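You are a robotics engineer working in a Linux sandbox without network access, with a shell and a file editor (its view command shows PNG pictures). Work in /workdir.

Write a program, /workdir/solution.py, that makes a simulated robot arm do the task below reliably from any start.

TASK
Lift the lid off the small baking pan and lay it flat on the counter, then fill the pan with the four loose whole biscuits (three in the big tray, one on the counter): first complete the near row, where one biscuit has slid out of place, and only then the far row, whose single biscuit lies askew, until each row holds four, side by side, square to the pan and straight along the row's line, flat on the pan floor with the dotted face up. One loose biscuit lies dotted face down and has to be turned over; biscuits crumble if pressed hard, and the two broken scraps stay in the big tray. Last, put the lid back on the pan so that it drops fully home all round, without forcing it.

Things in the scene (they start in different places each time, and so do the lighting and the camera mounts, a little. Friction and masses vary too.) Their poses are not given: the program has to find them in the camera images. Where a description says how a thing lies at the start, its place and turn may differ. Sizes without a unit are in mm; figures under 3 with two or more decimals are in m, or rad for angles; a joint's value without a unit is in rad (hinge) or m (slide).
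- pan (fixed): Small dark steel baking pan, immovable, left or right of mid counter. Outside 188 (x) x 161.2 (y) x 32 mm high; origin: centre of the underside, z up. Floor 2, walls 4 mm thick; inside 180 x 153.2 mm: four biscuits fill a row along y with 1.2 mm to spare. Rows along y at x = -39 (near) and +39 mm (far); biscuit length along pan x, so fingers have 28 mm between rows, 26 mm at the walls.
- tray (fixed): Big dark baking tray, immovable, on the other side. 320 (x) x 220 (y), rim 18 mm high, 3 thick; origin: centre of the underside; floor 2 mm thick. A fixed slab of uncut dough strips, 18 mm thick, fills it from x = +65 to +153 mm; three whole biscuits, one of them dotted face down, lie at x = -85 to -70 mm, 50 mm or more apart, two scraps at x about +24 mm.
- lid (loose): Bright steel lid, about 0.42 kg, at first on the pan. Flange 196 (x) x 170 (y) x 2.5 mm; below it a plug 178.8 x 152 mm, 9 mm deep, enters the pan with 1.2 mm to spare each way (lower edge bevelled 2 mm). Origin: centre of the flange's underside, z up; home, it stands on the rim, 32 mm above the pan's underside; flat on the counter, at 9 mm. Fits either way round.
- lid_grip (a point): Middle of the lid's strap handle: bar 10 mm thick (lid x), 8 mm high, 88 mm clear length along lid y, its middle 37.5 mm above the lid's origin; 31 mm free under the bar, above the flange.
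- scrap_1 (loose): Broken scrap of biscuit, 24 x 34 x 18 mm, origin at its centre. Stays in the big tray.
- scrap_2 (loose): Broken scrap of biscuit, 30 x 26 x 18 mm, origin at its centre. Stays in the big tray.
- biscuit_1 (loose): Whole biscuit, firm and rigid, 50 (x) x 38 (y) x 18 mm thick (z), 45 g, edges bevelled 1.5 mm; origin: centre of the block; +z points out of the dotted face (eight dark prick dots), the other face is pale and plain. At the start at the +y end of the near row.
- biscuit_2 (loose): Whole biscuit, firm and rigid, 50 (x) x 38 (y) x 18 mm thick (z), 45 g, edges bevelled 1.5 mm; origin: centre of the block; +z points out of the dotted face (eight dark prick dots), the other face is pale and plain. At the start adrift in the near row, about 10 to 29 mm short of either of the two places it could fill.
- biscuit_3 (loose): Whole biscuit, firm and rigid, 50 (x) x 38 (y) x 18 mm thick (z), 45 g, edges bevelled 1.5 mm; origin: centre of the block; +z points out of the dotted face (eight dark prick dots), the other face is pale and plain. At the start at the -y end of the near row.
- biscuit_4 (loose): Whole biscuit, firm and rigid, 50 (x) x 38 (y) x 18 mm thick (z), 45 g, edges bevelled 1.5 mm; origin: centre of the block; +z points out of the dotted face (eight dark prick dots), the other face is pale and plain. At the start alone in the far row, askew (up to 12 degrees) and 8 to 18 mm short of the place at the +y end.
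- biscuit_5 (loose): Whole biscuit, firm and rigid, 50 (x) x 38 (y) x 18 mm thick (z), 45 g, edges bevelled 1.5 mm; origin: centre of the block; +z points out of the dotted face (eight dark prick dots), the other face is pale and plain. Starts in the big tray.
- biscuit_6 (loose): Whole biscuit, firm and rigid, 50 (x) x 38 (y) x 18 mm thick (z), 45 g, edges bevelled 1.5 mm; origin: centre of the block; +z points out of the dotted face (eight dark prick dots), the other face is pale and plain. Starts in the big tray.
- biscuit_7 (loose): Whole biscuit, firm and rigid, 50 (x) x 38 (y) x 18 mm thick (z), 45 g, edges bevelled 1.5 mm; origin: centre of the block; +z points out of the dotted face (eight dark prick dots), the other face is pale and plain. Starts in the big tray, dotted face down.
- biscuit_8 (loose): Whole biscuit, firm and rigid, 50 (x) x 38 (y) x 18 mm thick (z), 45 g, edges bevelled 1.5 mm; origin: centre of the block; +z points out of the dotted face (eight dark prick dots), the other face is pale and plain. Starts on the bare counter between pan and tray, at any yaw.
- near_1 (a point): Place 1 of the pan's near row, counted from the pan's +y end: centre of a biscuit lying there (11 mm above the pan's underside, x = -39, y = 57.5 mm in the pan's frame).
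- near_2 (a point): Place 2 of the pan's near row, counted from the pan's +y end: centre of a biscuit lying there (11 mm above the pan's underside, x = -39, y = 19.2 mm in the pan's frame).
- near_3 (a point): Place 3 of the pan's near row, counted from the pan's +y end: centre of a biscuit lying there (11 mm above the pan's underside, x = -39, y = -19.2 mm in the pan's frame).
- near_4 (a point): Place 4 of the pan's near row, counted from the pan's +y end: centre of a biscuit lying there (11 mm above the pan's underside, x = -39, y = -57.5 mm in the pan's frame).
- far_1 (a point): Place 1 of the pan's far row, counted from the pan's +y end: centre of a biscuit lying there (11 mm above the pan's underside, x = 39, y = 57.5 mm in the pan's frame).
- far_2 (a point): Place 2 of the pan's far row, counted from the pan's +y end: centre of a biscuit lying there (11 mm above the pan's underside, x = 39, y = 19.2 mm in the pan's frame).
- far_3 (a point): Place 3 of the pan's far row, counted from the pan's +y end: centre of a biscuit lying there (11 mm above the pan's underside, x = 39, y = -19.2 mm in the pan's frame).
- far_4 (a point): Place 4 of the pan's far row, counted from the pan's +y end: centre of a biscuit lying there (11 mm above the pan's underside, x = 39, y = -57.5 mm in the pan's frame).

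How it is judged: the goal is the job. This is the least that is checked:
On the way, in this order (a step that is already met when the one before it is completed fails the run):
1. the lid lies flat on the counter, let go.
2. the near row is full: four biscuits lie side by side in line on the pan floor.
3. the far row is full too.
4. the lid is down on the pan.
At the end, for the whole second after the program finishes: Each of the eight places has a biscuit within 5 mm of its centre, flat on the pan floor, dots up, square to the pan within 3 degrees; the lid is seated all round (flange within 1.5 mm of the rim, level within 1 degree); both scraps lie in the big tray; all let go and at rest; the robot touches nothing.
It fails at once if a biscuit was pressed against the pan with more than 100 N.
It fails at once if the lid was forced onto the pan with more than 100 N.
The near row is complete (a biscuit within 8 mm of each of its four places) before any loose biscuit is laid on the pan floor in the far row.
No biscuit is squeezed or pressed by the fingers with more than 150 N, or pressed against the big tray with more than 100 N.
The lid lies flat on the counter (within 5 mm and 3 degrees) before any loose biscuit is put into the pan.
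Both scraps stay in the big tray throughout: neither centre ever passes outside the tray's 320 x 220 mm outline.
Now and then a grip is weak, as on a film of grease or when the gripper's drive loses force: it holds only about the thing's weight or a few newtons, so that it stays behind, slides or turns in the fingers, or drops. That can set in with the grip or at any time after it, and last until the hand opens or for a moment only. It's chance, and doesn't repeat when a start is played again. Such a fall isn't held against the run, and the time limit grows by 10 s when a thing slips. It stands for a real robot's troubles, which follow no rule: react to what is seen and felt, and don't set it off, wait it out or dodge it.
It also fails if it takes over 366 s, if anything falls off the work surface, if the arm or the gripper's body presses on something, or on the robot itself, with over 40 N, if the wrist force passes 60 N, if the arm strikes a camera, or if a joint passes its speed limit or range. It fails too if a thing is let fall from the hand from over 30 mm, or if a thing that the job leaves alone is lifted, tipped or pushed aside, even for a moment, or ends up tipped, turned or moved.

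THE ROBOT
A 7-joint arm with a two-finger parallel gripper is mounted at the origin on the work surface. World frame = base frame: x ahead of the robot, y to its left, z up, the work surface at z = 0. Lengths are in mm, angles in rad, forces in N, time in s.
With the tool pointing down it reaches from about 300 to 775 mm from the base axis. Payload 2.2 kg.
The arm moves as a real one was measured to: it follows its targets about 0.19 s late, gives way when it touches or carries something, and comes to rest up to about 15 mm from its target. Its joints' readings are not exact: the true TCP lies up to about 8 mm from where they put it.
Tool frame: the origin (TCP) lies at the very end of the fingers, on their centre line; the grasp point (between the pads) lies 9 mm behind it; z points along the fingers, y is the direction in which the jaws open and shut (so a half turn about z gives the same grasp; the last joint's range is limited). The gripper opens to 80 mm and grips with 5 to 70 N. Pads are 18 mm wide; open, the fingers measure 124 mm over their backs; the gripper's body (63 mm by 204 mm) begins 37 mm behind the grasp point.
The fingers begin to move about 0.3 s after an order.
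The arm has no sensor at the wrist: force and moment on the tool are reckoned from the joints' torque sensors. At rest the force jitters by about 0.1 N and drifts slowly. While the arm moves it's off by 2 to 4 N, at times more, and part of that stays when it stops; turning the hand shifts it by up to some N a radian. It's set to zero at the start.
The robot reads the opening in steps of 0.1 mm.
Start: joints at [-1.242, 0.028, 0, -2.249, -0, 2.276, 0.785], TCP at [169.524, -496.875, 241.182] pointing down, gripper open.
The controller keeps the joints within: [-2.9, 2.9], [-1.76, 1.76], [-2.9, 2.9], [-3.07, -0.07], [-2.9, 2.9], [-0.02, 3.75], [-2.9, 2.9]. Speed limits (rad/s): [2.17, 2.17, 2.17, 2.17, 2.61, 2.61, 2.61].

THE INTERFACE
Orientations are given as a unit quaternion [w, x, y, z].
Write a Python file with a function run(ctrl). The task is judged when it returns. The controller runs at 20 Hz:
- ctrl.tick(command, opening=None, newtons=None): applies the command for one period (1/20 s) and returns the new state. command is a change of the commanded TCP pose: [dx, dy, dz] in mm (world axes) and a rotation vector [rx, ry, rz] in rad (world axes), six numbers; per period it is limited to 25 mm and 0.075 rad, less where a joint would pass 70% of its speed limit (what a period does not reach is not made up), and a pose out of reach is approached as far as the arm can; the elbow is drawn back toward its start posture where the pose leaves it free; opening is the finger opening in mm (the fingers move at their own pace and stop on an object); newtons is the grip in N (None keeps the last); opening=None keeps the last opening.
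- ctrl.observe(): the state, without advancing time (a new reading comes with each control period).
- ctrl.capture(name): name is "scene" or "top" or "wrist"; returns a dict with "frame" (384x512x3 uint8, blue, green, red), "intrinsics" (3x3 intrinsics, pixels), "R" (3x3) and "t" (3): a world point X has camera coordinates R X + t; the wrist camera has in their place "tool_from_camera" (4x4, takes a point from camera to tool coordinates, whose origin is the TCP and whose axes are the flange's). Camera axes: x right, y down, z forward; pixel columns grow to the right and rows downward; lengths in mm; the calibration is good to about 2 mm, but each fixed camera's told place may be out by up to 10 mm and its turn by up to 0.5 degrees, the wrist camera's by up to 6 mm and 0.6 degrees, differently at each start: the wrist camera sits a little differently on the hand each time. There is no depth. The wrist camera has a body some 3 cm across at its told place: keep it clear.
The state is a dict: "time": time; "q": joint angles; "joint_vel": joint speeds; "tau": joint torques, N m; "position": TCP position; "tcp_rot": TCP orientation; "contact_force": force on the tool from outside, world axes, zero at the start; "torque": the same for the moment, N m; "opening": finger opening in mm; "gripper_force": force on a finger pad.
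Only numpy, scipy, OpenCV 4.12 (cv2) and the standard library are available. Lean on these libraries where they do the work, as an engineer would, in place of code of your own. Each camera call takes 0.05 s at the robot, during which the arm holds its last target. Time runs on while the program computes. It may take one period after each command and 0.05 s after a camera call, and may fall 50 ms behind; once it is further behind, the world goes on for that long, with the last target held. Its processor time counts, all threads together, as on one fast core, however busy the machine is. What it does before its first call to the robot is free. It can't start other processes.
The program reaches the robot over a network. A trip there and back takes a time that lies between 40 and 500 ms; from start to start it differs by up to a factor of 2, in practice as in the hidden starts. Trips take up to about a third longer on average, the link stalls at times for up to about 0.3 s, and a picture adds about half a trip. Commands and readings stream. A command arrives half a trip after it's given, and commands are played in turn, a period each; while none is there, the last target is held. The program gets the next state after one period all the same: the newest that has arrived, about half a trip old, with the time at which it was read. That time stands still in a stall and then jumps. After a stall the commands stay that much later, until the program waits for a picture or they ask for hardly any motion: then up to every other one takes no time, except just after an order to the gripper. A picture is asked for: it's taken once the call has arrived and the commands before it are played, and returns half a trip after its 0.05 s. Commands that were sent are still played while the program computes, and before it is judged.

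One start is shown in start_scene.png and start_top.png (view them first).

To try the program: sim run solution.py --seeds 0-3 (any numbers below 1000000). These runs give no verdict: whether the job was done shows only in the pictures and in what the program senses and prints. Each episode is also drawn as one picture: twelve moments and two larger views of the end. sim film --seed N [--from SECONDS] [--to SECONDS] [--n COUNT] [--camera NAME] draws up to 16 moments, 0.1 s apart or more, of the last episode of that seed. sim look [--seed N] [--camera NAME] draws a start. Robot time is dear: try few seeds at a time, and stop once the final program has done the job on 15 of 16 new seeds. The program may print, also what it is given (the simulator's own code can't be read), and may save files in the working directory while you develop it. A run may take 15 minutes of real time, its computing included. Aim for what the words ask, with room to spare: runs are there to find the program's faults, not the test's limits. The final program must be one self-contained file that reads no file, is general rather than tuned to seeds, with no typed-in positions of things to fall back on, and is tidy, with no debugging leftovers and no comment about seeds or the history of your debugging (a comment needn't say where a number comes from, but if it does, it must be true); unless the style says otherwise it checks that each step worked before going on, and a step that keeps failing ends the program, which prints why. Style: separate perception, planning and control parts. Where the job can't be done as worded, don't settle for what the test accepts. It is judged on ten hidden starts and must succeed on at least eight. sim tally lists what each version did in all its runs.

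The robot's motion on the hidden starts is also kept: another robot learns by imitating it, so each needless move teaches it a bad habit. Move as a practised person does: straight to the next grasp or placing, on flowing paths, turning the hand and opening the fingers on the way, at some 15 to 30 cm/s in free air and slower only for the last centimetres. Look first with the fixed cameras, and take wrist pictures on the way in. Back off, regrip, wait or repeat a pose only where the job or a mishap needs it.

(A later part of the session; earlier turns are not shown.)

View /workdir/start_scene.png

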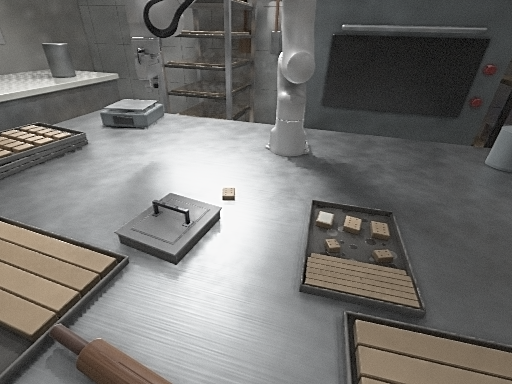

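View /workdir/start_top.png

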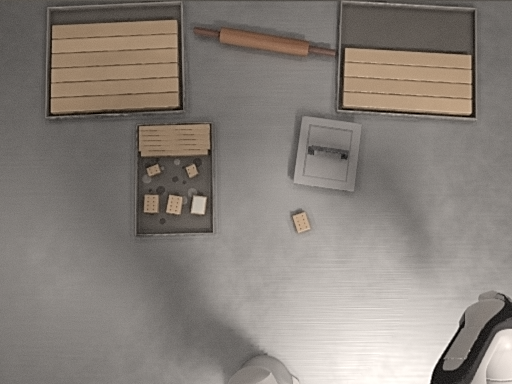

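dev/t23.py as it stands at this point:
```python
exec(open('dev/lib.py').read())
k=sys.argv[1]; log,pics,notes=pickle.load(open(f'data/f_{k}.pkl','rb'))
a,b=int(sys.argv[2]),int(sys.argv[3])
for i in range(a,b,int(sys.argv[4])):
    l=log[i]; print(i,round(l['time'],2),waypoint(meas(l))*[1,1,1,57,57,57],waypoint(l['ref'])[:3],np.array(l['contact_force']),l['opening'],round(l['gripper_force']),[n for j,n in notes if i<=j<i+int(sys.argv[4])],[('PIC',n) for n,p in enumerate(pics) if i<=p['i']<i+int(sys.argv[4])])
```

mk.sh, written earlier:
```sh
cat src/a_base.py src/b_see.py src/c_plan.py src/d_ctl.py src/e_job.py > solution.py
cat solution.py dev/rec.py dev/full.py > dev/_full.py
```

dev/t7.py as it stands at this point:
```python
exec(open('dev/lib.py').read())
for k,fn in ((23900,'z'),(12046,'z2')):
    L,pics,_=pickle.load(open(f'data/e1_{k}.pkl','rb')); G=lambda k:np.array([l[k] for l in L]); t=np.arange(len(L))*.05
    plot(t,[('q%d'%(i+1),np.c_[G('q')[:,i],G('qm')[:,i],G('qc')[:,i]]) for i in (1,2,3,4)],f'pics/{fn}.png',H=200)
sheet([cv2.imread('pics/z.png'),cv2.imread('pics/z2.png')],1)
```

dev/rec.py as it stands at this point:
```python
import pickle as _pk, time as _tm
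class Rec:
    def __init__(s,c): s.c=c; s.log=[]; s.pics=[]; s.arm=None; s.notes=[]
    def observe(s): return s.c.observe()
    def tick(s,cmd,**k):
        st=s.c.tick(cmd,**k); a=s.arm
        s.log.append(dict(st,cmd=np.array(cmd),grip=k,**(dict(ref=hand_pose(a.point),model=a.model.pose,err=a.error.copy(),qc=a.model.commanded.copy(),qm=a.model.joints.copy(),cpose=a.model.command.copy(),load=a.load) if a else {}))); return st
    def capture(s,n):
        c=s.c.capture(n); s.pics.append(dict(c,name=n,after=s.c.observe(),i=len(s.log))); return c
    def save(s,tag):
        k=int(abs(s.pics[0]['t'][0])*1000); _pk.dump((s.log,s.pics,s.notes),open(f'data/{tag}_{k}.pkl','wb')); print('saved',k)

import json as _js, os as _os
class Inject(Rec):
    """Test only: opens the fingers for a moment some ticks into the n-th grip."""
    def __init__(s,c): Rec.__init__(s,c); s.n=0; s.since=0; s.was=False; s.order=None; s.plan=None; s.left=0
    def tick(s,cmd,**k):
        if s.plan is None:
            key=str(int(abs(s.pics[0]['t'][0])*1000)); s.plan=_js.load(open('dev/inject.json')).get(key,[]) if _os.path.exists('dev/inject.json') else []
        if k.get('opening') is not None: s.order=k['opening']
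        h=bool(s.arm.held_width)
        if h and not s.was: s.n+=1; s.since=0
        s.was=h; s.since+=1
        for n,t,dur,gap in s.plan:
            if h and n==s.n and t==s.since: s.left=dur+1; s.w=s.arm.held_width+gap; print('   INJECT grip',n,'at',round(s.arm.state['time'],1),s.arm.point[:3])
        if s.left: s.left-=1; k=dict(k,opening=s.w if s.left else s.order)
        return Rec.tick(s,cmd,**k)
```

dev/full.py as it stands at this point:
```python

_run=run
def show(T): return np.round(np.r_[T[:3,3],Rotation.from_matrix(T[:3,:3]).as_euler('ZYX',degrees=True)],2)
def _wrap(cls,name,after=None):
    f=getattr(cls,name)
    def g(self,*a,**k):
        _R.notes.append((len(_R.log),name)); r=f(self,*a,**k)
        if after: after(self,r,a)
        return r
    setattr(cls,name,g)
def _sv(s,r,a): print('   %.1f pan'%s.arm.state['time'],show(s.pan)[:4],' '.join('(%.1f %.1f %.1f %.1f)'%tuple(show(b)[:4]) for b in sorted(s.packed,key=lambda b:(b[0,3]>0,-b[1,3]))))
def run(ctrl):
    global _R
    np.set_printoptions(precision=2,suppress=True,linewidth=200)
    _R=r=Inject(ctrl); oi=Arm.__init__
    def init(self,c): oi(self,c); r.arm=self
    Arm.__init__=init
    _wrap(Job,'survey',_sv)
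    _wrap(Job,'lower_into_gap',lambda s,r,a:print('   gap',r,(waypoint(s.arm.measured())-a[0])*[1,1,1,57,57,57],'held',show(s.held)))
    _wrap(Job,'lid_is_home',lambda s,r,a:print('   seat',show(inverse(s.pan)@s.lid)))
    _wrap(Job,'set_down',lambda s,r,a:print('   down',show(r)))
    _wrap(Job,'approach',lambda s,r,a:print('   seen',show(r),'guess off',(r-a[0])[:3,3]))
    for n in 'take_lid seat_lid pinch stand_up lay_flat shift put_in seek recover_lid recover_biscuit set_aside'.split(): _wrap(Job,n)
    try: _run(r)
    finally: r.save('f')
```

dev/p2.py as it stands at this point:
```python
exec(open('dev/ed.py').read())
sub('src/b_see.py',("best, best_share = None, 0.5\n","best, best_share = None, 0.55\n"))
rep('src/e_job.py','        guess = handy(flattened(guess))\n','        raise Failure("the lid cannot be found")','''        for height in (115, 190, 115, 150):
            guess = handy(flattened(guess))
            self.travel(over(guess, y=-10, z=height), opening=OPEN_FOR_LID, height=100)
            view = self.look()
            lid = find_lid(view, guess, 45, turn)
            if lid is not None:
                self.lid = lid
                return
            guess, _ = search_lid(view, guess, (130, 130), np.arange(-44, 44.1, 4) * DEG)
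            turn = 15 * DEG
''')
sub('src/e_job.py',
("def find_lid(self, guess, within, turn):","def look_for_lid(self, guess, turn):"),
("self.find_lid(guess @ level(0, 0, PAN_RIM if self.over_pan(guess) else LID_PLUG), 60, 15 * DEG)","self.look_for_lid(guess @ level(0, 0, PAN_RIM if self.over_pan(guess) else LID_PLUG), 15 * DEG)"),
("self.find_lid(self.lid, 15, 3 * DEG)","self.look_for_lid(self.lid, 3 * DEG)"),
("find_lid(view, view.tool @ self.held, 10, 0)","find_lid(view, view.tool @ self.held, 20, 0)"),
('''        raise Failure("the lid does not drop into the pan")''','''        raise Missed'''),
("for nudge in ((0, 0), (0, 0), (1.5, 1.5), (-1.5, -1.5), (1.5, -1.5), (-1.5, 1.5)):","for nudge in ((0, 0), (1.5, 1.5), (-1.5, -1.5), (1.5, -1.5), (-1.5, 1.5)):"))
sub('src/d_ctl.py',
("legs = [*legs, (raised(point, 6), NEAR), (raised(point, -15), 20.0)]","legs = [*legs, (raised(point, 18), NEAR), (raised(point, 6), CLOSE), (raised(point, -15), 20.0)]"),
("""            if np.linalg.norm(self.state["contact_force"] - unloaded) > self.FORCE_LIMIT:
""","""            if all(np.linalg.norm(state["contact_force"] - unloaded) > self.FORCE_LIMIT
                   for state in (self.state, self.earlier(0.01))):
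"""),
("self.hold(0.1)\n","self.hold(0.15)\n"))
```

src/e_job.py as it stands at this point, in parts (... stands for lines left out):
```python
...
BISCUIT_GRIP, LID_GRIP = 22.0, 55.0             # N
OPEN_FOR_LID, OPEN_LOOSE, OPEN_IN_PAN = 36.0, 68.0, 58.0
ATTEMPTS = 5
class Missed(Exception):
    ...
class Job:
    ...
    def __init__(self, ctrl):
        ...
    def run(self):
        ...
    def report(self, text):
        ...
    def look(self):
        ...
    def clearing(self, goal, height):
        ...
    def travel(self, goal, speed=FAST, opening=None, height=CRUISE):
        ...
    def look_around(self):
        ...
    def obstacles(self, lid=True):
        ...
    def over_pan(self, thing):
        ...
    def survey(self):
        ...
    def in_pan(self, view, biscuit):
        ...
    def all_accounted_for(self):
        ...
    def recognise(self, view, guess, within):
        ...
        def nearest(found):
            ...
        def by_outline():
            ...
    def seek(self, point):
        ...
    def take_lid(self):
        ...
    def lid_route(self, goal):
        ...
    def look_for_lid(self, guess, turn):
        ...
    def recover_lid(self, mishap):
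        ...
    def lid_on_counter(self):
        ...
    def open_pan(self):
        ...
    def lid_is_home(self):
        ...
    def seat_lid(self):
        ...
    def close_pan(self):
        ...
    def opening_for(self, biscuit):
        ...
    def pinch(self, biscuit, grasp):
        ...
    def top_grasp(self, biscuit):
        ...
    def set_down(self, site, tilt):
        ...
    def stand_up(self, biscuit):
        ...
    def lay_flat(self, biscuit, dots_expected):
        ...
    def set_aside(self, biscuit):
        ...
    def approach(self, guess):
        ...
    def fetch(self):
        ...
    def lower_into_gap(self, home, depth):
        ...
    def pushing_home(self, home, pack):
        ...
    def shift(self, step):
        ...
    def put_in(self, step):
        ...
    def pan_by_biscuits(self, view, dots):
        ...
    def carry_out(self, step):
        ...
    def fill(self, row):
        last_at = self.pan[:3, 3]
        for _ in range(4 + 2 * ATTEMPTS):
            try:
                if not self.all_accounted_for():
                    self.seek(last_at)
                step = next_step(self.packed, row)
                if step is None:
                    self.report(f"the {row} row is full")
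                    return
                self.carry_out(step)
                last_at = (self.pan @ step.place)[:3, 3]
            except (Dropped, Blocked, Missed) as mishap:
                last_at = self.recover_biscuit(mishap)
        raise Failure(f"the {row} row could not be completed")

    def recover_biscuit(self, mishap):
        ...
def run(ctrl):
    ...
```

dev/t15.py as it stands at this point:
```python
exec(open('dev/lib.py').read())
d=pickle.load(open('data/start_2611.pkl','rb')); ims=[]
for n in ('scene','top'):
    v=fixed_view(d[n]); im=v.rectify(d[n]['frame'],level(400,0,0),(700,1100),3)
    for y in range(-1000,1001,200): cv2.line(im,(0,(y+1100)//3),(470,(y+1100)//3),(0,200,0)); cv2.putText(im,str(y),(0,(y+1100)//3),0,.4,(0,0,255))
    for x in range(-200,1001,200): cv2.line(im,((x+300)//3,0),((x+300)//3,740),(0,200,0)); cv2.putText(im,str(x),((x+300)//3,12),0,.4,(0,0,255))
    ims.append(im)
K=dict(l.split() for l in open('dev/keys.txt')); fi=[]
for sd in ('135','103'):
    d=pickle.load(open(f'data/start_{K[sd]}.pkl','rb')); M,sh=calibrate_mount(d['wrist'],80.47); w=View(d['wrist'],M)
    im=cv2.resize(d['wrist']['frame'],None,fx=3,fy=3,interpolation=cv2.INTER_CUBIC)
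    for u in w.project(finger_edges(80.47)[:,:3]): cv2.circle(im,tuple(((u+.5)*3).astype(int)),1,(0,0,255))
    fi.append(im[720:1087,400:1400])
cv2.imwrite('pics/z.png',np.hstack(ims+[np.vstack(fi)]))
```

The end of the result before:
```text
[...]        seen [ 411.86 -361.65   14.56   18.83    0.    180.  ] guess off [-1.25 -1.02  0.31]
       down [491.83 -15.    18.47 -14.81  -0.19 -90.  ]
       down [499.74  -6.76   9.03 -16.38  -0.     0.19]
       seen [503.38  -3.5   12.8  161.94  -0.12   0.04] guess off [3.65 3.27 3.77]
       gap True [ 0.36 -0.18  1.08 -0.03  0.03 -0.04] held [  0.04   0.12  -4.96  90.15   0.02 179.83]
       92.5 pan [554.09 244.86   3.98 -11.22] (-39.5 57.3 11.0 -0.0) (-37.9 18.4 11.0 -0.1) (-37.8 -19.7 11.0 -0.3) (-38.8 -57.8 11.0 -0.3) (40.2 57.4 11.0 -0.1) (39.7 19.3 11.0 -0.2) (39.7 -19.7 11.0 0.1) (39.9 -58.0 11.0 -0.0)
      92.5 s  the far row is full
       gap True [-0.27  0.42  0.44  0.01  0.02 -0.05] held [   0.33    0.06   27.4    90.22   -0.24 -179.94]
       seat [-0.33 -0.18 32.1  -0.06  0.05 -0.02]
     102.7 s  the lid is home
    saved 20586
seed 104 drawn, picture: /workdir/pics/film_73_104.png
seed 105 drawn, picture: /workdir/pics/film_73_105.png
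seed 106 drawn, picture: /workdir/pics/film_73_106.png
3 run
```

```bash
cd /workdir && python3 - <<'E'
import pickle
for k in (7233,20586):
    log,pics,notes=pickle.load(open(f'data/f_{k}.pkl','rb')); print([(i,n) for i,n in notes if n in('shift','survey')][:9])
E
python3 dev/t23.py 7233 225 310 3;  python3 dev/t23.py 20586 590 660 3
```

```text
[(159, 'survey'), (194, 'shift'), (265, 'survey'), (292, 'shift'), (363, 'survey'), (557, 'survey'), (583, 'shift'), (657, 'survey'), (869, 'survey')]
[(173, 'survey'), (212, 'shift'), (281, 'survey'), (489, 'survey'), (516, 'shift'), (590, 'survey'), (619, 'shift'), (693, 'survey'), (905, 'survey')]
225 12.94 [ 486.94 -149.04   24.06   86.03    0.05    0.01] [ 487.44 -149.41   18.91] [-2.22  2.23  1.  ] 57.98 0 [] []
228 13.09 [ 487.77 -149.4    20.43   86.02    0.04    0.  ] [ 487.44 -149.41   18.83] [-1.94  2.08  1.42] 57.98 0 [] []
231 13.23 [ 487.94 -149.48   19.25   86.02    0.04    0.  ] [ 487.44 -149.41   18.83] [-1.93  2.1   0.79] 57.98 0 [] []
234 13.38 [ 487.98 -149.47   19.13   86.03    0.04   -0.  ] [ 487.44 -149.41   18.83] [-2.05  2.07  0.69] 49.78999999999999 22 [] []
237 13.53 [ 487.98 -149.47   19.13   86.03    0.04   -0.  ] [ 487.44 -149.41   18.84] [-2.2   2.09  1.  ] 49.78999999999999 22 [] []
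240 13.7 [ 488.06 -149.48   19.15   86.03    0.03   -0.01] [ 487.44 -149.05   19.11] [-2.41  2.14  0.95] 50.05 1 [] []
243 13.84 [ 488.07 -149.47   19.16   86.03    0.03   -0.02] [ 487.44 -146.72   19.75] [-2.4   2.12  0.78] 50.05 1 [] []
246 14.0 [ 488.19 -149.1    19.16   86.04    0.03   -0.02] [ 487.47 -142.27   20.25] [-2.46  2.07  1.14] 50.05 1 [] []
249 14.15 [ 488.89 -146.83   19.27   86.06    0.03   -0.02] [ 487.55 -138.04   20.13] [-2.32  0.74  0.99] 50.05 1 [] []
252 14.28 [ 488.6  -142.75   20.17   86.13    0.03    0.01] [ 487.65 -135.65   19.73] [-3.6   1.13  1.1 ] 50.05 1 [] []
255 14.43 [ 488.56 -138.29   21.22   86.22    0.01   -0.07] [ 487.7  -134.6    19.49] [-2.5  -0.41 -0.01] 50.05 1 [] []
258 14.58 [ 488.59 -135.67   21.27   86.27    0.01   -0.12] [ 487.72 -134.35   19.43] [-1.74 -0.53  0.23] 50.05 1 [] []
261 14.74 [ 488.55 -134.66   21.08   86.28    0.01   -0.13] [ 487.72 -134.34   19.6 ] [-2.13 -0.7   0.3 ] 50.05 1 [] []
264 14.89 [ 488.53 -134.57   21.06   86.27    0.01   -0.13] [ 487.72 -134.34   20.12] [-2.26 -0.88  0.51] 50.05 1 ['survey'] []
267 15.05 [ 488.53 -134.57   21.06   86.27    0.01   -0.13] [ 487.72 -134.34   20.42] [-2.3  -0.95  0.49] 50.05 1 [] []
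270 15.18 [ 488.53 -134.57   21.06   86.27    0.01   -0.13] [ 487.72 -134.34   24.62] [-2.64 -0.63  0.59] 51.61 0 [] []
273 15.34 [ 488.53 -134.57   21.06   86.27    0.01   -0.13] [ 488.16 -135.07   37.56] [-2.55 -0.73  0.63] 57.71999999999999 0 [] []
276 15.47 [ 488.52 -134.64   23.14   86.26    0.     -0.1 ] [ 492.05 -141.45   59.  ] [-1.58  0.34 -0.94] 57.98 0 [] []
279 15.64 [ 489.1  -135.35   38.73   86.14    0.01    0.18] [ 501.78 -157.41   83.6 ] [-3.05  1.92 -0.73] 57.98 0 [] []
282 15.79 [ 493.44 -141.16   62.23   86.34    0.06    0.14] [ 512.51 -175.    103.22] [-3.7   3.2  -0.77] 57.98 0 [] []
285 15.93 [ 503.87 -157.17   86.36   86.36    0.04    0.08] [ 517.9  -183.86  112.27] [-4.19  2.35 -0.68] 57.98 0 [] []
288 16.08 [ 514.48 -175.9   105.86   86.27   -0.05    0.01] [ 518.84 -185.39  113.83] [-3.53  2.5  -0.08] 57.98 0 [] []
291 16.25 [ 519.   -185.38  114.34   86.22   -0.05   -0.01] [ 518.84 -185.39  113.83] [-2.91  1.72  0.82] 57.98 0 ['shift', 'pinch'] [('PIC', 4)]
294 16.73 [ 519.1  -185.97  114.8    86.28   -0.01    0.06] [ 518.99 -185.84  114.54] [-3.73  1.91 -0.44] 57.98 0 [] []
297 16.86 [ 519.11 -185.97  114.8    86.29   -0.01    0.06] [ 517.43 -184.01  111.11] [-3.69  1.88 -0.33] 57.98 0 [] []
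300 17.02 [ 519.05 -185.95  114.76   86.29   -0.01    0.06] [ 512.66 -178.42  100.62] [-3.47  1.72 -0.08] 57.98 0 [] []
303 17.15 [ 516.75 -184.87  112.63   86.31    0.07    0.3 ] [ 505.12 -169.59   84.03] [-3.19  1.61  0.86] 57.98 0 [] []
306 17.32 [ 511.16 -177.55   98.76   86.24    0.04    0.02] [ 497.04 -160.12   65.97] [-2.6   0.28  0.29] 57.98 0 [] []
309 17.44 [ 505.26 -169.67   84.31   86.13    0.07    0.02] [ 490.81 -152.83   50.14] [-2.97  1.42  1.65] 57.98 0 [] []
590 32.79 [604.11 293.21  22.19  78.36  -0.04  -0.05] [603.67 294.61  21.41] [-2.21 -7.01  1.73] 50.05 2 ['survey'] []
593 32.92 [604.11 293.22  22.19  78.35  -0.04  -0.05] [603.67 294.61  22.38] [-2.21 -6.88  1.46] 50.05 2 [] []
596 33.09 [604.   293.28  22.17  78.35  -0.05  -0.04] [603.64 294.57  29.12] [-2.06 -7.12  1.43] 56.28999999999999 0 [] []
599 33.24 [604.18 293.54  22.92  78.37  -0.02  -0.08] [601.88 292.33  44.68] [-2.54 -7.21  0.45] 57.98 0 [] []
602 33.38 [604.08 293.46  29.6   78.37  -0.05  -0.06] [593.26 281.36  65.2 ] [-2.35 -5.41 -1.17] 57.98 0 [] []
605 33.52 [601.57 291.62  46.8   78.36  -0.09  -0.05] [575.94 259.34  85.45] [-0.16 -4.4  -0.54] 57.98 0 [] []
608 33.68 [591.7  278.29  70.    78.51  -0.12   0.  ] [557.39 235.74 102.13] [ 0.6  -4.17  1.38] 57.98 0 [] []
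611 33.84 [573.65 253.07  91.85  78.49  -0.04   0.08] [546.68 222.11 111.42] [-1.57 -5.1   2.08] 57.98 0 [] []
614 33.98 [556.96 231.65 105.44  78.42   0.     0.02] [543.85 218.52 113.87] [-1.71 -5.58  0.68] 57.98 0 [] []
617 34.14 [546.22 219.46 112.47  78.37  -0.02  -0.  ] [543.73 218.37 113.98] [-0.93 -3.56  1.  ] 57.98 0 ['shift', 'pinch'] [('PIC', 8)]
620 34.59 [543.86 217.27 114.16  78.39  -0.02  -0.05] [543.89 217.3  114.13] [-0.26 -3.8   1.52] 57.98 0 [] []
623 34.74 [543.86 217.28 114.16  78.39  -0.02  -0.05] [545.06 218.57 112.69] [-0.33 -3.68  1.39] 57.98 0 [] []
626 34.89 [543.87 217.28 114.16  78.39  -0.02  -0.05] [550.1  224.06 106.48] [-0.41 -3.81  1.44] 57.98 0 [] []
629 35.04 [544.81 217.91 113.08  78.42   0.01  -0.09] [559.61 234.42  94.76] [-1.55 -4.97  3.22] 57.98 0 [] []
632 35.18 [552.53 224.75 105.86  78.34   0.07  -0.15] [571.14 246.98  80.56] [-2.33 -8.    2.15] 57.98 0 [] []
635 35.33 [564.17 237.15  92.15  78.14   0.12  -0.18] [582.73 259.6   66.22] [-2.74 -6.22  1.54] 57.98 0 [] []
638 35.48 [576.3  250.49  76.76  78.04   0.19  -0.28] [592.65 270.41  52.75] [-1.14 -6.23  3.5 ] 57.98 0 [] []
641 35.64 [587.54 263.32  61.5   77.95   0.03  -0.06] [598.35 276.62  41.5 ] [-2.1  -4.68  2.01] 57.98 0 [] []
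644 35.79 [595.97 272.5   49.16  77.88  -0.01  -0.04] [599.93 278.34  32.45] [-1.44 -5.44  2.15] 57.98 0 [] []
647 35.94 [599.35 276.56  38.83  77.86  -0.12   0.08] [600.01 278.43  25.08] [-1.87 -5.63  3.17] 57.98 0 [] []
650 36.09 [600.11 277.27  30.59  77.84  -0.15   0.08] [600.01 278.43  20.55] [-1.21 -5.39  0.34] 57.98 0 [] []
653 36.24 [600.3  277.17  23.93  77.82  -0.06  -0.04] [600.01 278.43  19.11] [-1.67 -5.48  1.47] 57.98 0 [] []
656 36.38 [600.22 277.08  20.68  77.82  -0.05  -0.05] [600.01 278.43  19.01] [-1.54 -5.16  2.06] 57.98 0 [] []
659 36.41 [600.22 277.08  20.29  77.82  -0.05  -0.05] [600.01 278.43  19.01] [-1.64 -5.1   1.59] 57.98 0 [] []
```

```bash
cd /workdir && python3 - <<'E'
exec(open('dev/lib.py').read())
for k in (14193,7233,25211,20586,12700,5101,16084):
    log,pics,notes=pickle.load(open(f'data/f_{k}.pkl','rb')); out=[]
    for j,(i,n) in enumerate(notes):
        if n in('shift','put_in'):
            e=[i2 for i2,n2 in notes[j:] if n2=='survey'][0]
            g=[x for x in range(i,e) if log[x]['load']>0]
            f=lambda a,b:(inverse(log[a]['ref'])@meas(log[b]))[1,3]
            if g: out.append('%s %.1f>%.1f'%(n[0],f(g[0]-1,g[0]) if n=='shift' else 0,f(e-2,e+3)))
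    print(k,out)
E
```

```text
14193 ['s 0.5>0.4', 'p 0.0>0.2', 'p 0.0>0.3', 's 0.4>0.6', 'p 0.0>0.6', 'p 0.0>0.6', 'p 0.0>0.8', 'p 0.0>0.3']
7233 ['s 0.5>0.8', 's 0.5>-0.0', 'p 0.0>0.2', 's 0.3>0.0', 'p 0.0>0.6', 'p 0.0>0.4', 'p 0.0>0.2']
25211 ['s 0.3>0.3', 'p 0.0>0.1', 's 0.1>0.1', 'p 0.0>0.4', 'p 0.0>0.5', 'p 0.0>0.5', 'p 0.0>0.4']
20586 ['s 0.7>0.7', 'p 0.0>0.2', 's 0.5>0.7', 's 0.6>0.5', 'p 0.0>0.9', 'p 0.0>0.6', 'p 0.0>0.7']
12700 ['s 0.8>0.5', 'p 0.0>1.0', 'p 0.0>0.4', 'p 0.0>0.4', 'p 0.0>0.4', 's 0.9>0.4', 'p 0.0>0.8', 'p 0.0>0.8', 'p 0.0>0.8', 'p 0.0>0.4']
5101 ['s 0.5>-0.1', 'p 0.0>0.1', 's 0.5>0.2', 'p 0.0>0.2', 's 0.3>0.6', 'p 0.0>0.5', 'p 0.0>0.1']
16084 ['s 0.8>0.6', 'p 0.0>0.6', 's 0.4>0.6', 'p 0.0>0.6', 'p 0.0>0.6', 'p 0.0>0.2']
```

```bash
cd /workdir && python3 - <<'E'
exec(open('dev/ed.py').read())
sub('dev/rec.py',("            if h and n==s.n and t==s.since:","""            if isinstance(t,list):
                j=s.job; w=s.arm.point[:2]
                hit=h and n==s.n and (n,t) not in s.done and (distance_outside(j.pan,PAN_OUTSIDE,w)<t[1] if t[0]=='pan' else distance_outside(j.tray,(TRAY[0],TRAY[1]-t[1]),w)>0)
                if hit: s.done.append((n,t))
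            else: hit=h and n==s.n and t==s.since
            if hit:"""),("s.left=0\n","s.left=0; s.done=[]\n"))
sub('dev/full.py',("    Arm.__init__=init\n","    Arm.__init__=init\n    oj=Job.__init__\n    def ij(self,c): oj(self,c); r.job=self\n    Job.__init__=ij\n"))
sub('src/e_job.py',('''                    self.report(f"the {row} row is full")
''','''                    off = max(np.hypot(b[0, 3] - ROW_X[row], b[1, 3] - PLACE_Y[k])
                              for k, b in row_places(self.packed, row).items())
                    self.report(f"the {row} row is full, each biscuit within {off:.1f} mm of its place")
'''))
import json
K=dict(l.split() for l in open('dev/keys.txt'))
json.dump({K['107']:[[5,['pan',75],4,8],[7,['tray',45],4,8],[13,['pan',-1],4,8]],
 K['108']:[[3,['pan',58],4,8],[6,['pan',95],4,8],[9,38,4,8]],
 K['109']:[[5,['tray',30],4,8],[8,['pan',45],4,8],[12,22,4,14]]},open('dev/inject.json','w'))
E
sh dev/mk.sh; sim run dev/_full.py --seeds 107-109 | cut -c1-260
```

```text
seed 107: ran (64.11 s, 1.52 s of it while the program computed)
  peaks (forces smoothed over 0.04 s; joint_speed as a share of its limit): {'wrist_N': 7.84, 'joint_speed': 0.54}
  printed:
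      10.1 s  the lid lies on the counter
       12.1 pan [ 476.99 -165.01    3.82   16.47] (-38.6 57.3 11.0 0.0) (-39.8 -7.6 11.0 2.0) (-39.1 -57.6 11.0 0.0) (39.8 42.5 11.0 0.6)
       17.3 pan [ 476.89 -164.99    3.82   16.48] (-38.6 57.2 11.0 -0.1) (-38.9 -19.7 11.0 -0.1) (-39.2 -57.7 11.0 -0.0) (39.9 42.5 11.0 0.5)
       seen [507.52 110.13  12.93 -32.84  -0.81   1.2 ] guess off [3.87 5.24 0.36]
       gap False [ 0.4  -0.09  3.66 -0.01 -0.04  0.01] held [  -0.49    0.05   -4.27   90.11    0.05 -178.92]
      27.3 s  the biscuit caught on its neighbours
       gap True [ 0.48 -0.03 -0.13  0.02  0.03  0.02] held [  -0.44    0.02   -0.44   90.18    0.1  -178.96]
       32.9 pan [ 476.87 -165.      3.84   16.47] (-38.6 57.2 11.0 -0.1) (-38.5 18.6 11.0 0.0) (-38.8 -19.7 11.0 -0.2) (-39.2 -57.8 11.0 -0.1) (39.9 42.5 11.0 0.6)
      32.9 s  the near row is full, each biscuit within 0.8 mm of its place
       38.7 pan [ 476.9  -165.03    3.86   16.49] (-38.6 57.2 11.0 -0.0) (-38.5 18.6 11.0 0.0) (-38.8 -19.7 11.0 -0.1) (-39.1 -57.8 11.0 -0.0) (38.4 57.3 11.0 -0.1)
       seen [415.08 272.17  14.71 -12.42  -1.16   1.13] guess off [2.55 7.87 0.14]
       INJECT grip 5 at 45.1 [481.83  -6.36  71.86]
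      46.2 s  biscuit: dropped, looking for it again
       47.8 pan [ 476.93 -165.02    3.87   16.48] (-38.6 57.2 11.0 -0.0) (-38.5 18.6 11.0 -0.1) (-38.8 -19.7 11.0 -0.2) (-39.2 -57.7 11.0 -0.1) (38.4 57.4 11.0 -0.1)
      51.7 s  biscuit: missed, looking for it again
       53.4 pan [ 476.85 -165.03    3.76   16.49] (-38.6 57.2 11.0 0.0) (-38.5 18.6 11.0 0.1) (-38.8 -19.7 11.0 -0.1) (-39.2 -57.7 11.0 -0.1) (38.4 57.4 11.0 -0.1)
      57.2 s  biscuit: missed, looking for it again
       59.1 pan [ 476.93 -164.99    3.86   16.48] (-38.6 57.2 11.0 -0.0) (-38.5 18.6 11.0 -0.1) (-38.8 -19.7 11.0 -0.1) (-39.2 -57.8 11.0 -0.1) (38.4 57.3 11.0 -0.1)
      62.1 s  stopped: a biscuit was lost and cannot be found
    saved 18160
seed 108: ran (38.0 s, 1.01 s of it while the program computed)
  peaks (forces smoothed over 0.04 s; joint_speed as a share of its limit): {'wrist_N': 7.33, 'joint_speed': 0.54}
  printed:
      10.3 s  the lid lies on the counter
       12.5 pan [ 444.64 -284.51    3.8    12.98] (-39.3 57.2 11.0 0.0) (-39.5 -7.4 11.0 -1.4) (-39.3 -57.7 11.0 0.2) (39.1 40.5 11.0 -9.0)
       18.0 pan [ 444.57 -284.44    3.76   13.01] (-39.2 57.2 11.0 0.0) (-38.9 -19.8 11.0 -0.2) (-39.4 -57.8 11.0 -0.0) (39.2 40.5 11.0 -9.0)
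       seen [537.09  55.43  12.93 -57.51  -0.75   1.64] guess off [4.98 4.28 0.62]
       INJECT grip 3 at 24.1 [ 453.49 -149.27   71.76]
      25.3 s  biscuit: dropped, looking for it again
       27.2 pan [ 444.43 -284.33    3.42   13.02] (-39.2 57.2 11.0 0.0) (-38.9 -19.8 11.0 -0.3) (-39.4 -57.8 11.0 -0.0) (39.3 40.5 11.0 -9.0)
      31.0 s  biscuit: missed, looking for it again
       32.9 pan [ 444.55 -284.48    3.86   13.04] (-39.2 57.2 11.0 0.0) (-38.9 -19.6 11.0 -0.1) (-39.4 -57.6 11.0 -0.0) (39.3 40.5 11.0 -9.0)
      35.9 s  stopped: a biscuit was lost and cannot be found
    saved 5121
seed 109: ran (109.23 s, 1.08 s of it while the program computed)
  peaks (forces smoothed over 0.04 s; joint_speed as a share of its limit): {'wrist_N': 12.73, 'joint_speed': 0.6}
  printed:
      10.8 s  the lid lies on the counter
       13.3 pan [455.93 253.44   3.79   0.07] (-38.5 57.5 11.0 0.0) (-38.6 -5.5 11.0 1.3) (-38.4 -57.5 11.0 0.0) (38.6 45.0 11.0 3.6)
       18.8 pan [455.87 253.44   3.82   0.06] (-38.4 57.5 11.0 0.0) (-38.5 -19.6 11.0 -0.1) (-38.5 -57.6 11.0 0.1) (38.6 45.0 11.0 3.5)
       seen [574.91  16.19  13.26  56.99   0.95  -1.06] guess off [-0.21 -4.26  1.12]
       gap True [ 0.19 -0.17  1.18  0.01 -0.    0.  ] held [  1.15   0.24  -4.42  89.95  -0.08 178.96]
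       30.4 pan [455.89 253.44   3.86   0.07] (-38.5 57.5 11.0 -0.0) (-38.6 18.8 11.0 -0.1) (-38.5 -19.5 11.0 0.2) (-38.5 -57.7 11.0 0.1) (38.6 45.0 11.0 3.6)
      30.4 s  the near row is full, each biscuit within 0.6 mm of its place
       36.2 pan [455.94 253.44   3.84   0.08] (-38.4 57.5 11.0 -0.1) (-38.6 18.8 11.0 -0.2) (-38.5 -19.5 11.0 -0.0) (-38.5 -57.6 11.0 -0.1) (39.5 57.6 11.0 0.1)
       seen [ 424.03 -103.71   14.38  169.54    0.25    0.35] guess off [-1.23 -1.82  0.24]
       INJECT grip 5 at 41.3 [426.8  -91.85  63.57]
      42.8 s  biscuit: dropped, looking for it again
       seen [426.92 -38.98  12.53   0.09  -0.17  -0.38] guess off [ 0.19  1.01 -0.49]
       54.9 pan [455.92 253.49   3.82   0.08] (-38.4 57.5 11.0 0.0) (-38.5 18.8 11.0 -0.0) (-38.5 -19.5 11.0 -0.1) (-38.5 -57.5 11.0 0.0) (39.5 57.6 11.0 -0.0) (40.0 -57.7 11.0 0.1)
       seen [ 423.22 -172.64   14.58   -8.86    0.01   -0.7 ] guess off [-2.09 -0.7   0.44]
       66.8 pan [455.92 253.5    3.83   0.07] (-38.4 57.5 11.0 0.1) (-38.5 18.8 11.0 0.0) (-38.5 -19.5 11.0 0.2) (-38.5 -57.6 11.0 0.2) (39.5 57.6 11.0 -0.0) (40.0 19.5 11.0 -0.1) (40.0 -57.7 11.0 0.1)
       seen [ 409.74 -239.52   13.67  -11.81    0.    180.  ] guess off [-3.23 -0.48 -0.48]
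       down [571.74  45.55  17.1  -14.74  -0.21 -90.09]
       down [578.98  54.45   9.58 -15.59  -0.08   0.09]
       seen [581.99  57.5   13.18 163.11   0.31   0.29] guess off [3.01 3.05 3.6 ]
       gap True [0.08 0.09 0.99 0.12 0.02 0.01] held [  0.1    0.14  -5.37  89.9    0.02 179.55]
       96.6 pan [456.15 253.08   3.82   0.01] (-38.5 57.5 11.0 -0.0) (-38.6 18.7 11.0 -0.0) (-38.5 -19.5 11.0 -0.1) (-38.5 -57.6 11.0 0.1) (39.5 57.6 11.0 -0.1) (40.0 19.5 11.0 0.0) (39.6 -19.4 11.0 0.1) (40.0 -57.7 11.0 0.1)
      96.6 s  the far row is full, each biscuit within 1.0 mm of its place
       gap True [-0.27  0.24  1.26 -0.01 -0.    0.01] held [   1.67    0.26   27.65   89.81   -0.26 -179.85]
       seat [-0.04 -0.11 32.05 -0.13 -0.11 -0.09]
     107.4 s  the lid is home
    saved 34803
seed 107 drawn, picture: /workdir/pics/film_76_107.png
seed 108 drawn, picture: /workdir/pics/film_76_108.png
seed 109 drawn, picture: /workdir/pics/film_76_109.png
3 run
```

```bash
cd /workdir && python3 - <<'E'
exec(open('dev/lib.py').read())
ims=[]
for k,n in ((18160,9),(5121,6)):
    log,pics,notes=pickle.load(open(f'data/f_{k}.pkl','rb'))
    ims+=[p['frame'] for p in pics[-n:]]
    for p in pics[-n:]: print(waypoint(meas(p['after']))*[1,1,1,57,57,57])
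sheet(ims,4)
E
```

View /workdir/pics/z.png

```text
[ 480.04 -193.74  114.62  105.94    0.04    0.11]
[413.5  263.52  69.65  76.5   -0.01   0.03]
[ 479.77 -192.33  114.63  105.98    0.1     0.07]
[ 523.23 -162.88  128.88  105.9     0.18    0.02]
[ 480.26 -194.1   113.97  105.92    0.05    0.11]
[ 446.25 -152.12  129.49  105.93    0.12   -0.  ]
[ 480.56 -192.46  115.17  106.03    0.1     0.02]
[ 452.33 -227.27  129.35  105.93    0.03    0.15]
[ 453.09 -226.48  215.19  105.91    0.08    0.05]
[532.47  51.41  67.52  35.28   0.    -0.03]
[ 446.55 -312.17  114.01  102.55    0.12    0.11]
[ 412.89 -286.35  129.04  102.59    0.12    0.04]
[ 446.6  -311.74  114.79  102.52    0.12    0.01]
[ 414.17 -341.18  129.29  102.53    0.1     0.12]
[ 415.04 -340.71  215.3   102.56    0.11    0.06]
```

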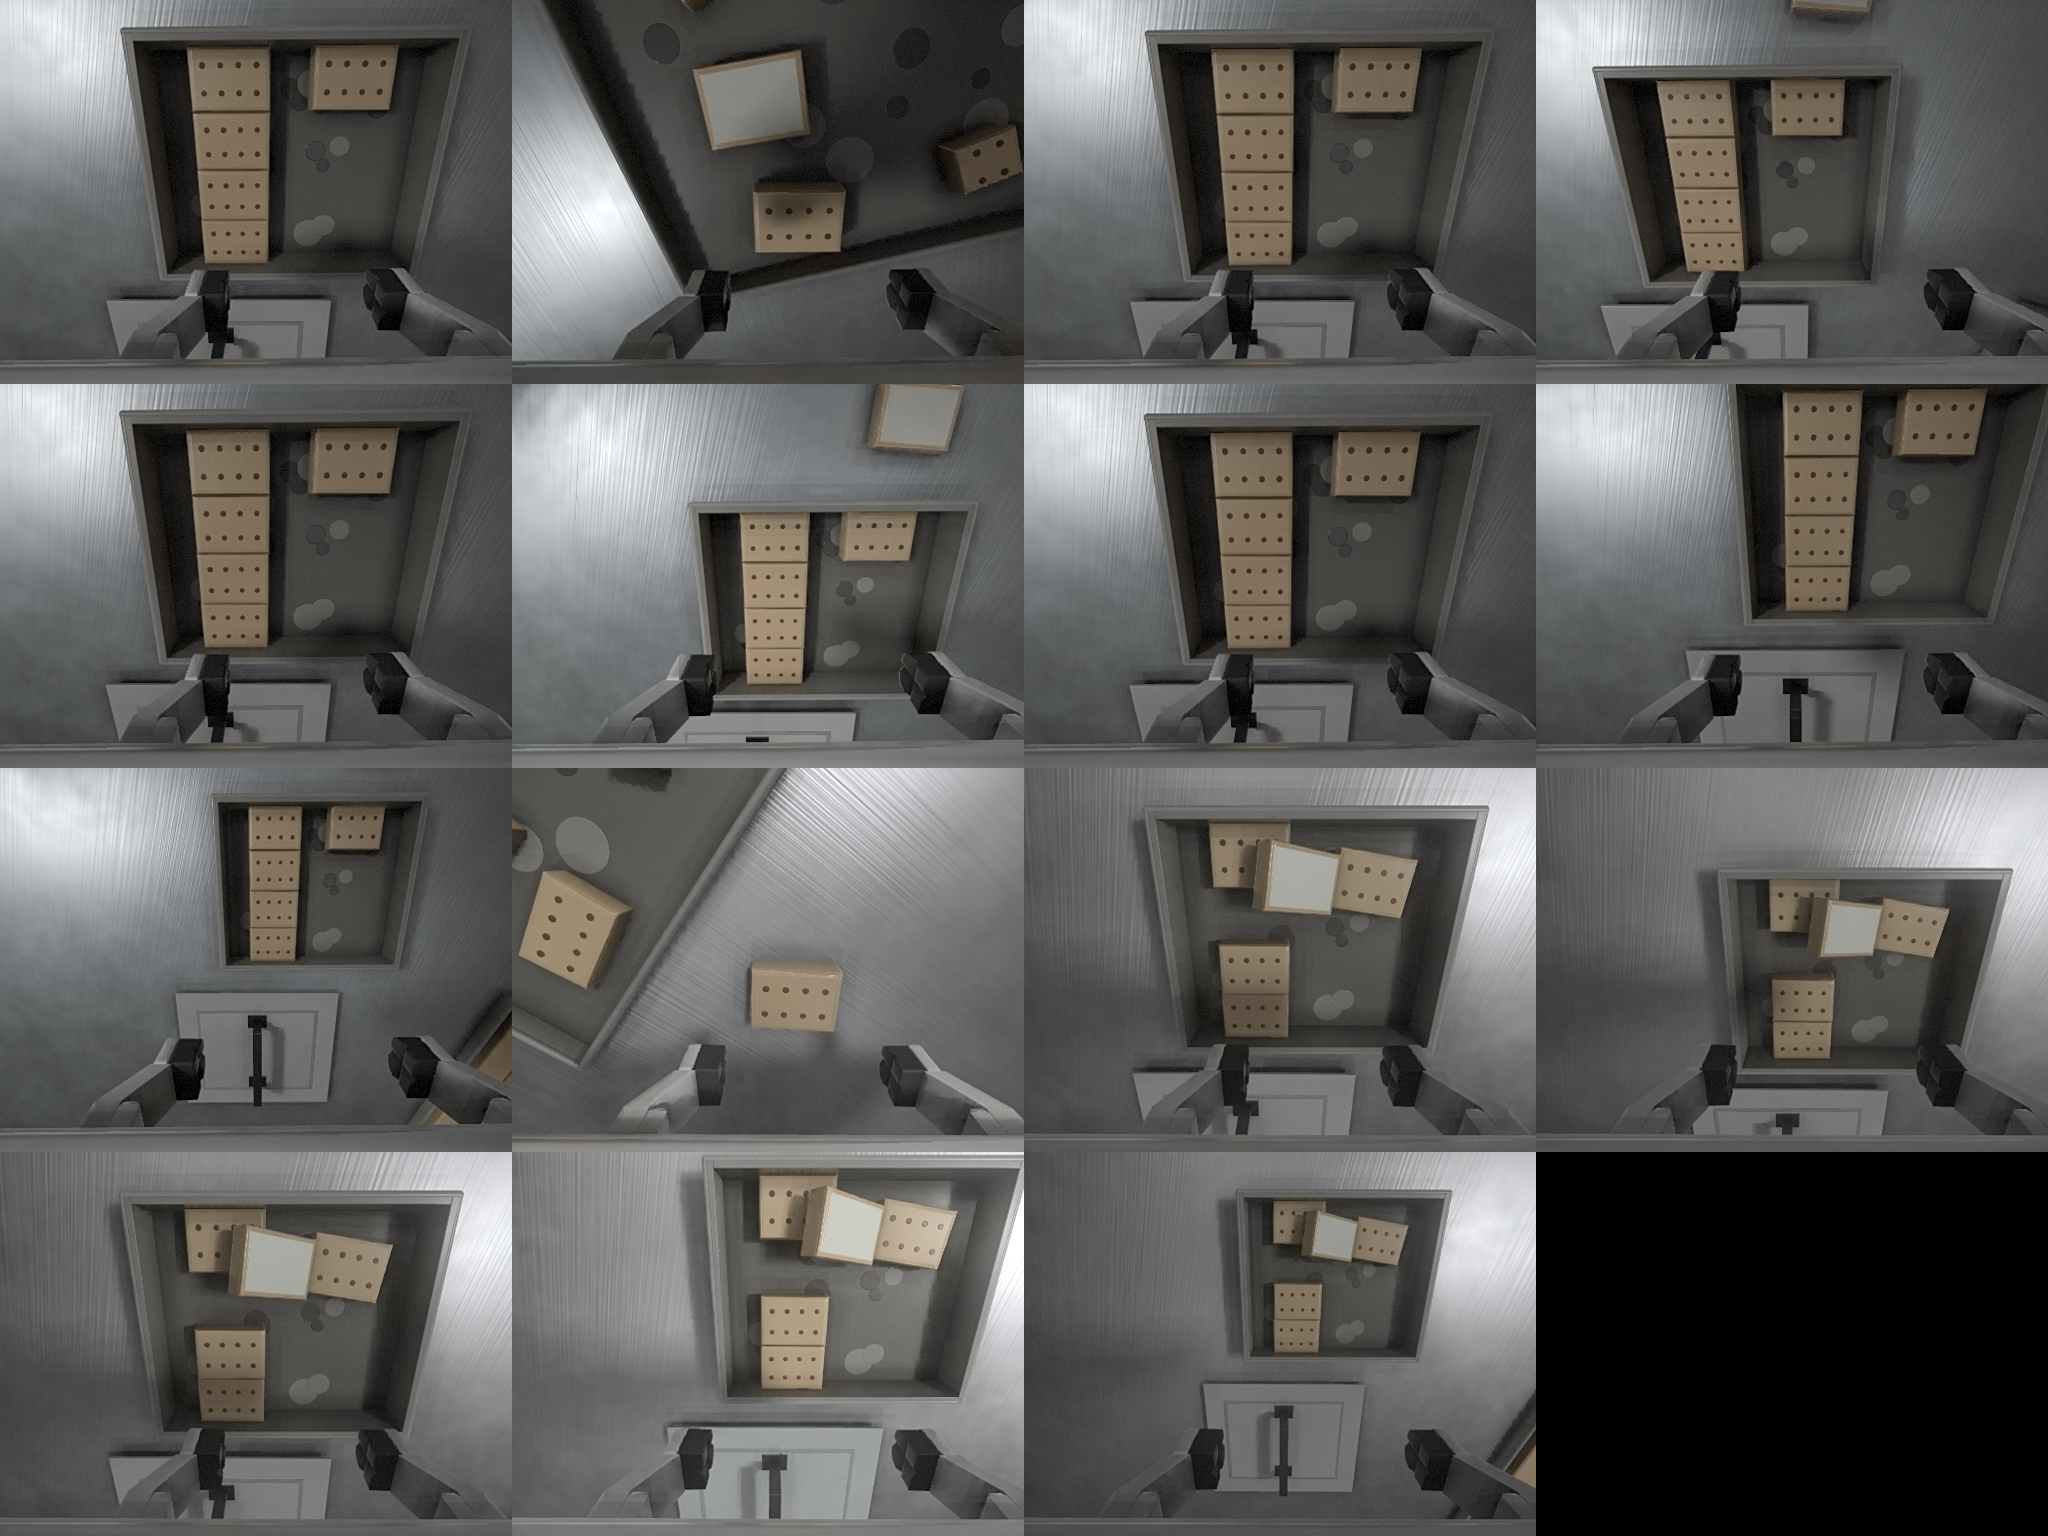

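```bash
cd /workdir && cat > dev/t30.py <<'E'
exec(open('dev/lib.py').read())
def pale_face(view, face, lean):
    blue = view.colour[..., 0]
    signal = np.maximum(blue, 0.72 * np.median(view.rectify(blue, face, (18, 12), 2)))
    return fit_pose(view, signal, ring(PALE_FACE, 0, -1, 2), face, [3, 3, 4+lean*30, lean, lean, 5 * DEG], (5, 3, 2))
def pp(view):
    dough=((view.warmth>0.04)&(view.hidden==0)).astype(np.uint8)
    contours,tree=cv2.findContours(cv2.dilate(dough,np.ones((3,3),np.uint8)),cv2.RETR_CCOMP,cv2.CHAIN_APPROX_NONE)
    for c,t in zip(contours,tree[0]):
        if t[3]<0 or cv2.contourArea(c)<400: continue
        q=cv2.approxPolyN(c,4).reshape(4,2).astype(float); q+=2.5*(q-q.mean(0))/np.linalg.norm(q-q.mean(0),axis=1,keepdims=True)
        for k in (0,1):
            _,rs,ts,es=cv2.solvePnPGeneric(rectangle(PALE_FACE),np.roll(q,k,axis=0),view.intrinsics,None,flags=cv2.SOLVEPNP_IPPE)
            for r,t,e in zip(rs,ts,es):
                f=view.camera@pose(t.ravel(),r.ravel())
                if f[2,2]<0: f=f@FACE_DOWN
                g,s=pale_face(view,f,20*DEG)
                print('     ',k,e.round(2),show(f),show(g),round(s,2))
for k,n in ((18160,8),(5121,5)):
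    log,pics,notes=pickle.load(open(f'data/f_{k}.pkl','rb'))
    mount,_=calibrate_mount(pics[1],80.0)
    sp=lambda p:np.linalg.norm(kinematics(p['after']['q'])[1][:3]@p['after']['joint_vel'])*1e3
    pics=pics[:2]+[p for p in pics[2:] if sp(p)<6]
    def V(p,m): return wrist_view(p,meas(p['after']),m,p['after']['opening'])
    top=fixed_view(pics[0]); rough,_=search_lid(top, level(530,0,PAN_RIM), (180, 440), np.arange(-30, 30.1, 4) * DEG)
    v=V(pics[2],mount); lid=find_lid(v,rough,40,6*DEG); m=levelled_mount(mount,v.tool,lid)
    for p in pics[-n:]: print(k,p['i']); pp(V(p,m))
E
python3 dev/t30.py
```

```text
18160 741
      0 [6.99] [409.59 341.68  62.46  91.22  58.88   6.36] [409.79 341.76  63.3   97.6   59.64  12.87] 0.15
      0 [7.07] [409.19 337.17  61.57  79.61 -57.89   7.26] [409.72 337.25  63.62  73.61 -58.65  15.04] 0.15
      1 [0.75] [407.14 339.63  26.59 175.79  -0.9   10.42] [406.86 339.19  22.74 175.79  -1.29  -3.46] 0.8
      1 [1.03] [407.43 338.94  26.5  175.75  -6.24  -9.47] [406.89 339.18  22.72 175.84  -1.69  -4.  ] 0.8
18160 861
18160 881
18160 955
18160 975
      0 [1.79] [ 406.44 -144.9   104.5   114.68   16.75   89.61] [ 407.37 -143.55  109.49  110.65   20.36   89.94] 0.48
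      0 [10.36] [ 405.83 -141.17  112.04  117.7    28.44  -62.72] [ 406.26 -138.62  114.66  115.12   28.08  -64.42] 0.42
      1 [3.09] [ 407.4  -130.01  131.61   97.71  -69.55  -73.4 ] [ 408.94 -130.55  130.83  106.73  -68.74  -85.84] 0.5
      1 [17.01] [ 406.91 -124.88  143.59 -104.15   57.52   53.67] [ 407.22 -123.51  145.07 -101.04   56.83   58.19] 0.32
      0 [2.04] [474.07 -32.82  61.08  79.56  39.15 -25.83] [474.83 -32.3   58.87  76.86  37.48 -31.33] 0.52
      0 [3.36] [474.47 -35.33  60.88 149.55 -56.83 -60.08] [475.67 -34.74  58.29 152.7  -52.96 -62.79] 0.57
      1 [0.13] [ 492.11  -20.06   19.62 -168.79    1.27    2.82] [ 491.85  -20.24   20.02 -168.54    0.51    0.47] 1.0
      1 [2.07] [490.54 -20.97  19.59 176.84  46.47 -36.22] [ 493.69  -18.61   12.   -177.03   43.21  -23.02] 0.61
18160 1049
      0 [9.18] [ 362.88 -128.39  -59.12  128.26    2.16   15.67] [ 361.66 -127.49  -64.74  125.24   -2.84   37.75] 0.18
      0 [9.67] [ 365.03 -129.01  -53.13  121.71  -24.42   11.78] [ 369.34 -129.64  -36.36  123.64  -33.29  -11.22] 0.43
      1 [8.04] [ 381.3  -127.27   -1.99 -117.14  -67.71  -29.49] [ 379.8  -127.02   -5.06 -122.29  -69.75  -17.66] 0.29
      1 [11.4] [ 386.95 -128.58   19.94 -155.79   42.62  -15.77] [ 386.77 -127.94   21.4  -154.65   42.55  -21.07] 0.35
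18160 1068
      0 [19.31] [ 400.19 -148.67   96.08  107.34  -43.8    67.84] [ 400.03 -147.21   96.35  107.28  -46.1    68.43] 0.39
      0 [24.79] [ 399.64 -148.32  103.27  112.56   22.97  -58.52] [ 398.21 -147.86   91.94  118.07   24.    -54.82] 0.31
      1 [14.49] [ 401.45 -148.22  105.95  -94.91  -59.52  -69.15] [ 401.09 -147.08  100.82  -96.98  -59.08  -66.94] 0.62
      1 [36.32] [ 403.93 -152.75  133.3  -138.86   68.79   21.  ] [ 403.87 -152.95  131.96 -132.84   68.77   23.82] 0.3
18160 1090
5121 470
      0 [3.03] [ 426.51 -245.38   64.1   101.96  -48.86   -8.69] [ 426.18 -245.41   62.48  105.12  -48.12  -17.64] 0.45
      0 [3.46] [ 426.09 -241.97   65.07   90.16   53.32   -6.43] [ 426.06 -242.01   62.49   87.64   52.97   -6.7 ] 0.28
      1 [0.31] [ 429.49 -244.2    41.02 -175.93  -27.43    4.61] [ 429.55 -244.04   36.9  -175.79  -27.29    4.47] 0.93
      1 [3.] [ 426.63 -244.48   43.1  -173.2    36.97    0.5 ] [ 426.59 -244.55   41.57 -179.35   38.07  -11.05] 0.52
5121 489
      0 [2.06] [ 426.34 -243.81   48.04  106.98  -33.08   -8.88] [ 428.12 -244.97   41.1   108.31  -32.08  -12.85] 0.57
      0 [2.19] [ 425.71 -241.13   47.99   78.06   54.15  -31.48] [ 428.27 -242.71   39.5    79.24   52.89  -27.39] 0.38
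      1 [0.08] [ 429.01 -243.43   41.77 -176.1   -28.18    5.7 ] [ 430.43 -244.26   36.98 -176.03  -28.82    3.72] 1.0
      1 [2.85] [ 425.66 -243.2    44.27 -152.98   52.95   28.46] [ 427.4  -244.44   38.68 -161.24   55.79   17.38] 0.5
5121 561
      0 [3.23] [ 426.49 -245.36   64.02  101.35  -48.69   -7.52] [ 426.26 -245.38   62.23  101.29  -48.58  -11.8 ] 0.35
      0 [3.38] [ 426.09 -241.98   64.66   89.44   53.28   -7.77] [ 425.98 -242.02   62.78   83.67   52.64  -12.65] 0.46
      1 [0.21] [ 429.49 -244.29   40.69 -175.7   -27.54    2.95] [ 429.65 -244.14   37.18 -175.78  -27.25    4.6 ] 0.89
      1 [3.2] [ 426.6  -244.49   43.16 -172.77   37.13    2.5 ] [ 426.86 -244.63   39.7  -175.64   37.2    -4.69] 0.2
5121 580
      0 [1.95] [ 426.28 -244.29   45.71   83.73   37.63   -8.46] [ 426.5  -244.13   44.37   81.24   38.15   -9.18] 0.5
      0 [2.9] [ 426.04 -247.06   46.23  113.78  -48.83  -34.15] [ 424.57 -247.48   49.54  118.03  -49.09  -37.63] 0.32
      1 [0.26] [ 428.8  -244.78   40.76 -176.02  -27.93    2.52] [ 429.23 -244.29   37.91 -176.42  -26.99    4.6 ] 1.0
      1 [3.54] [ 425.41 -245.56   43.62  168.14   56.07  -25.32] [ 425.18 -245.27   41.54  173.98   54.8   -21.28] 0.3
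5121 602
      0 [1.04] [ 422.72 -247.1    69.45   86.71   44.32   -5.15] [ 422.35 -246.69   67.44   84.15   45.28   -9.11] 0.8
      0 [1.21] [ 422.78 -249.08   69.22  109.58  -51.47  -25.29] [ 422.12 -248.81   69.24  112.76  -52.28  -29.5 ] 0.68
      1 [0.12] [ 427.39 -246.     46.72 -176.81  -28.      5.59] [ 427.8  -244.99   38.56 -176.54  -25.2     6.28] 0.96
      1 [1.3] [ 425.39 -246.42   48.04  175.43   47.08  -18.11] [ 425.37 -245.84   43.6   172.76   44.5   -24.85] 0.65
```

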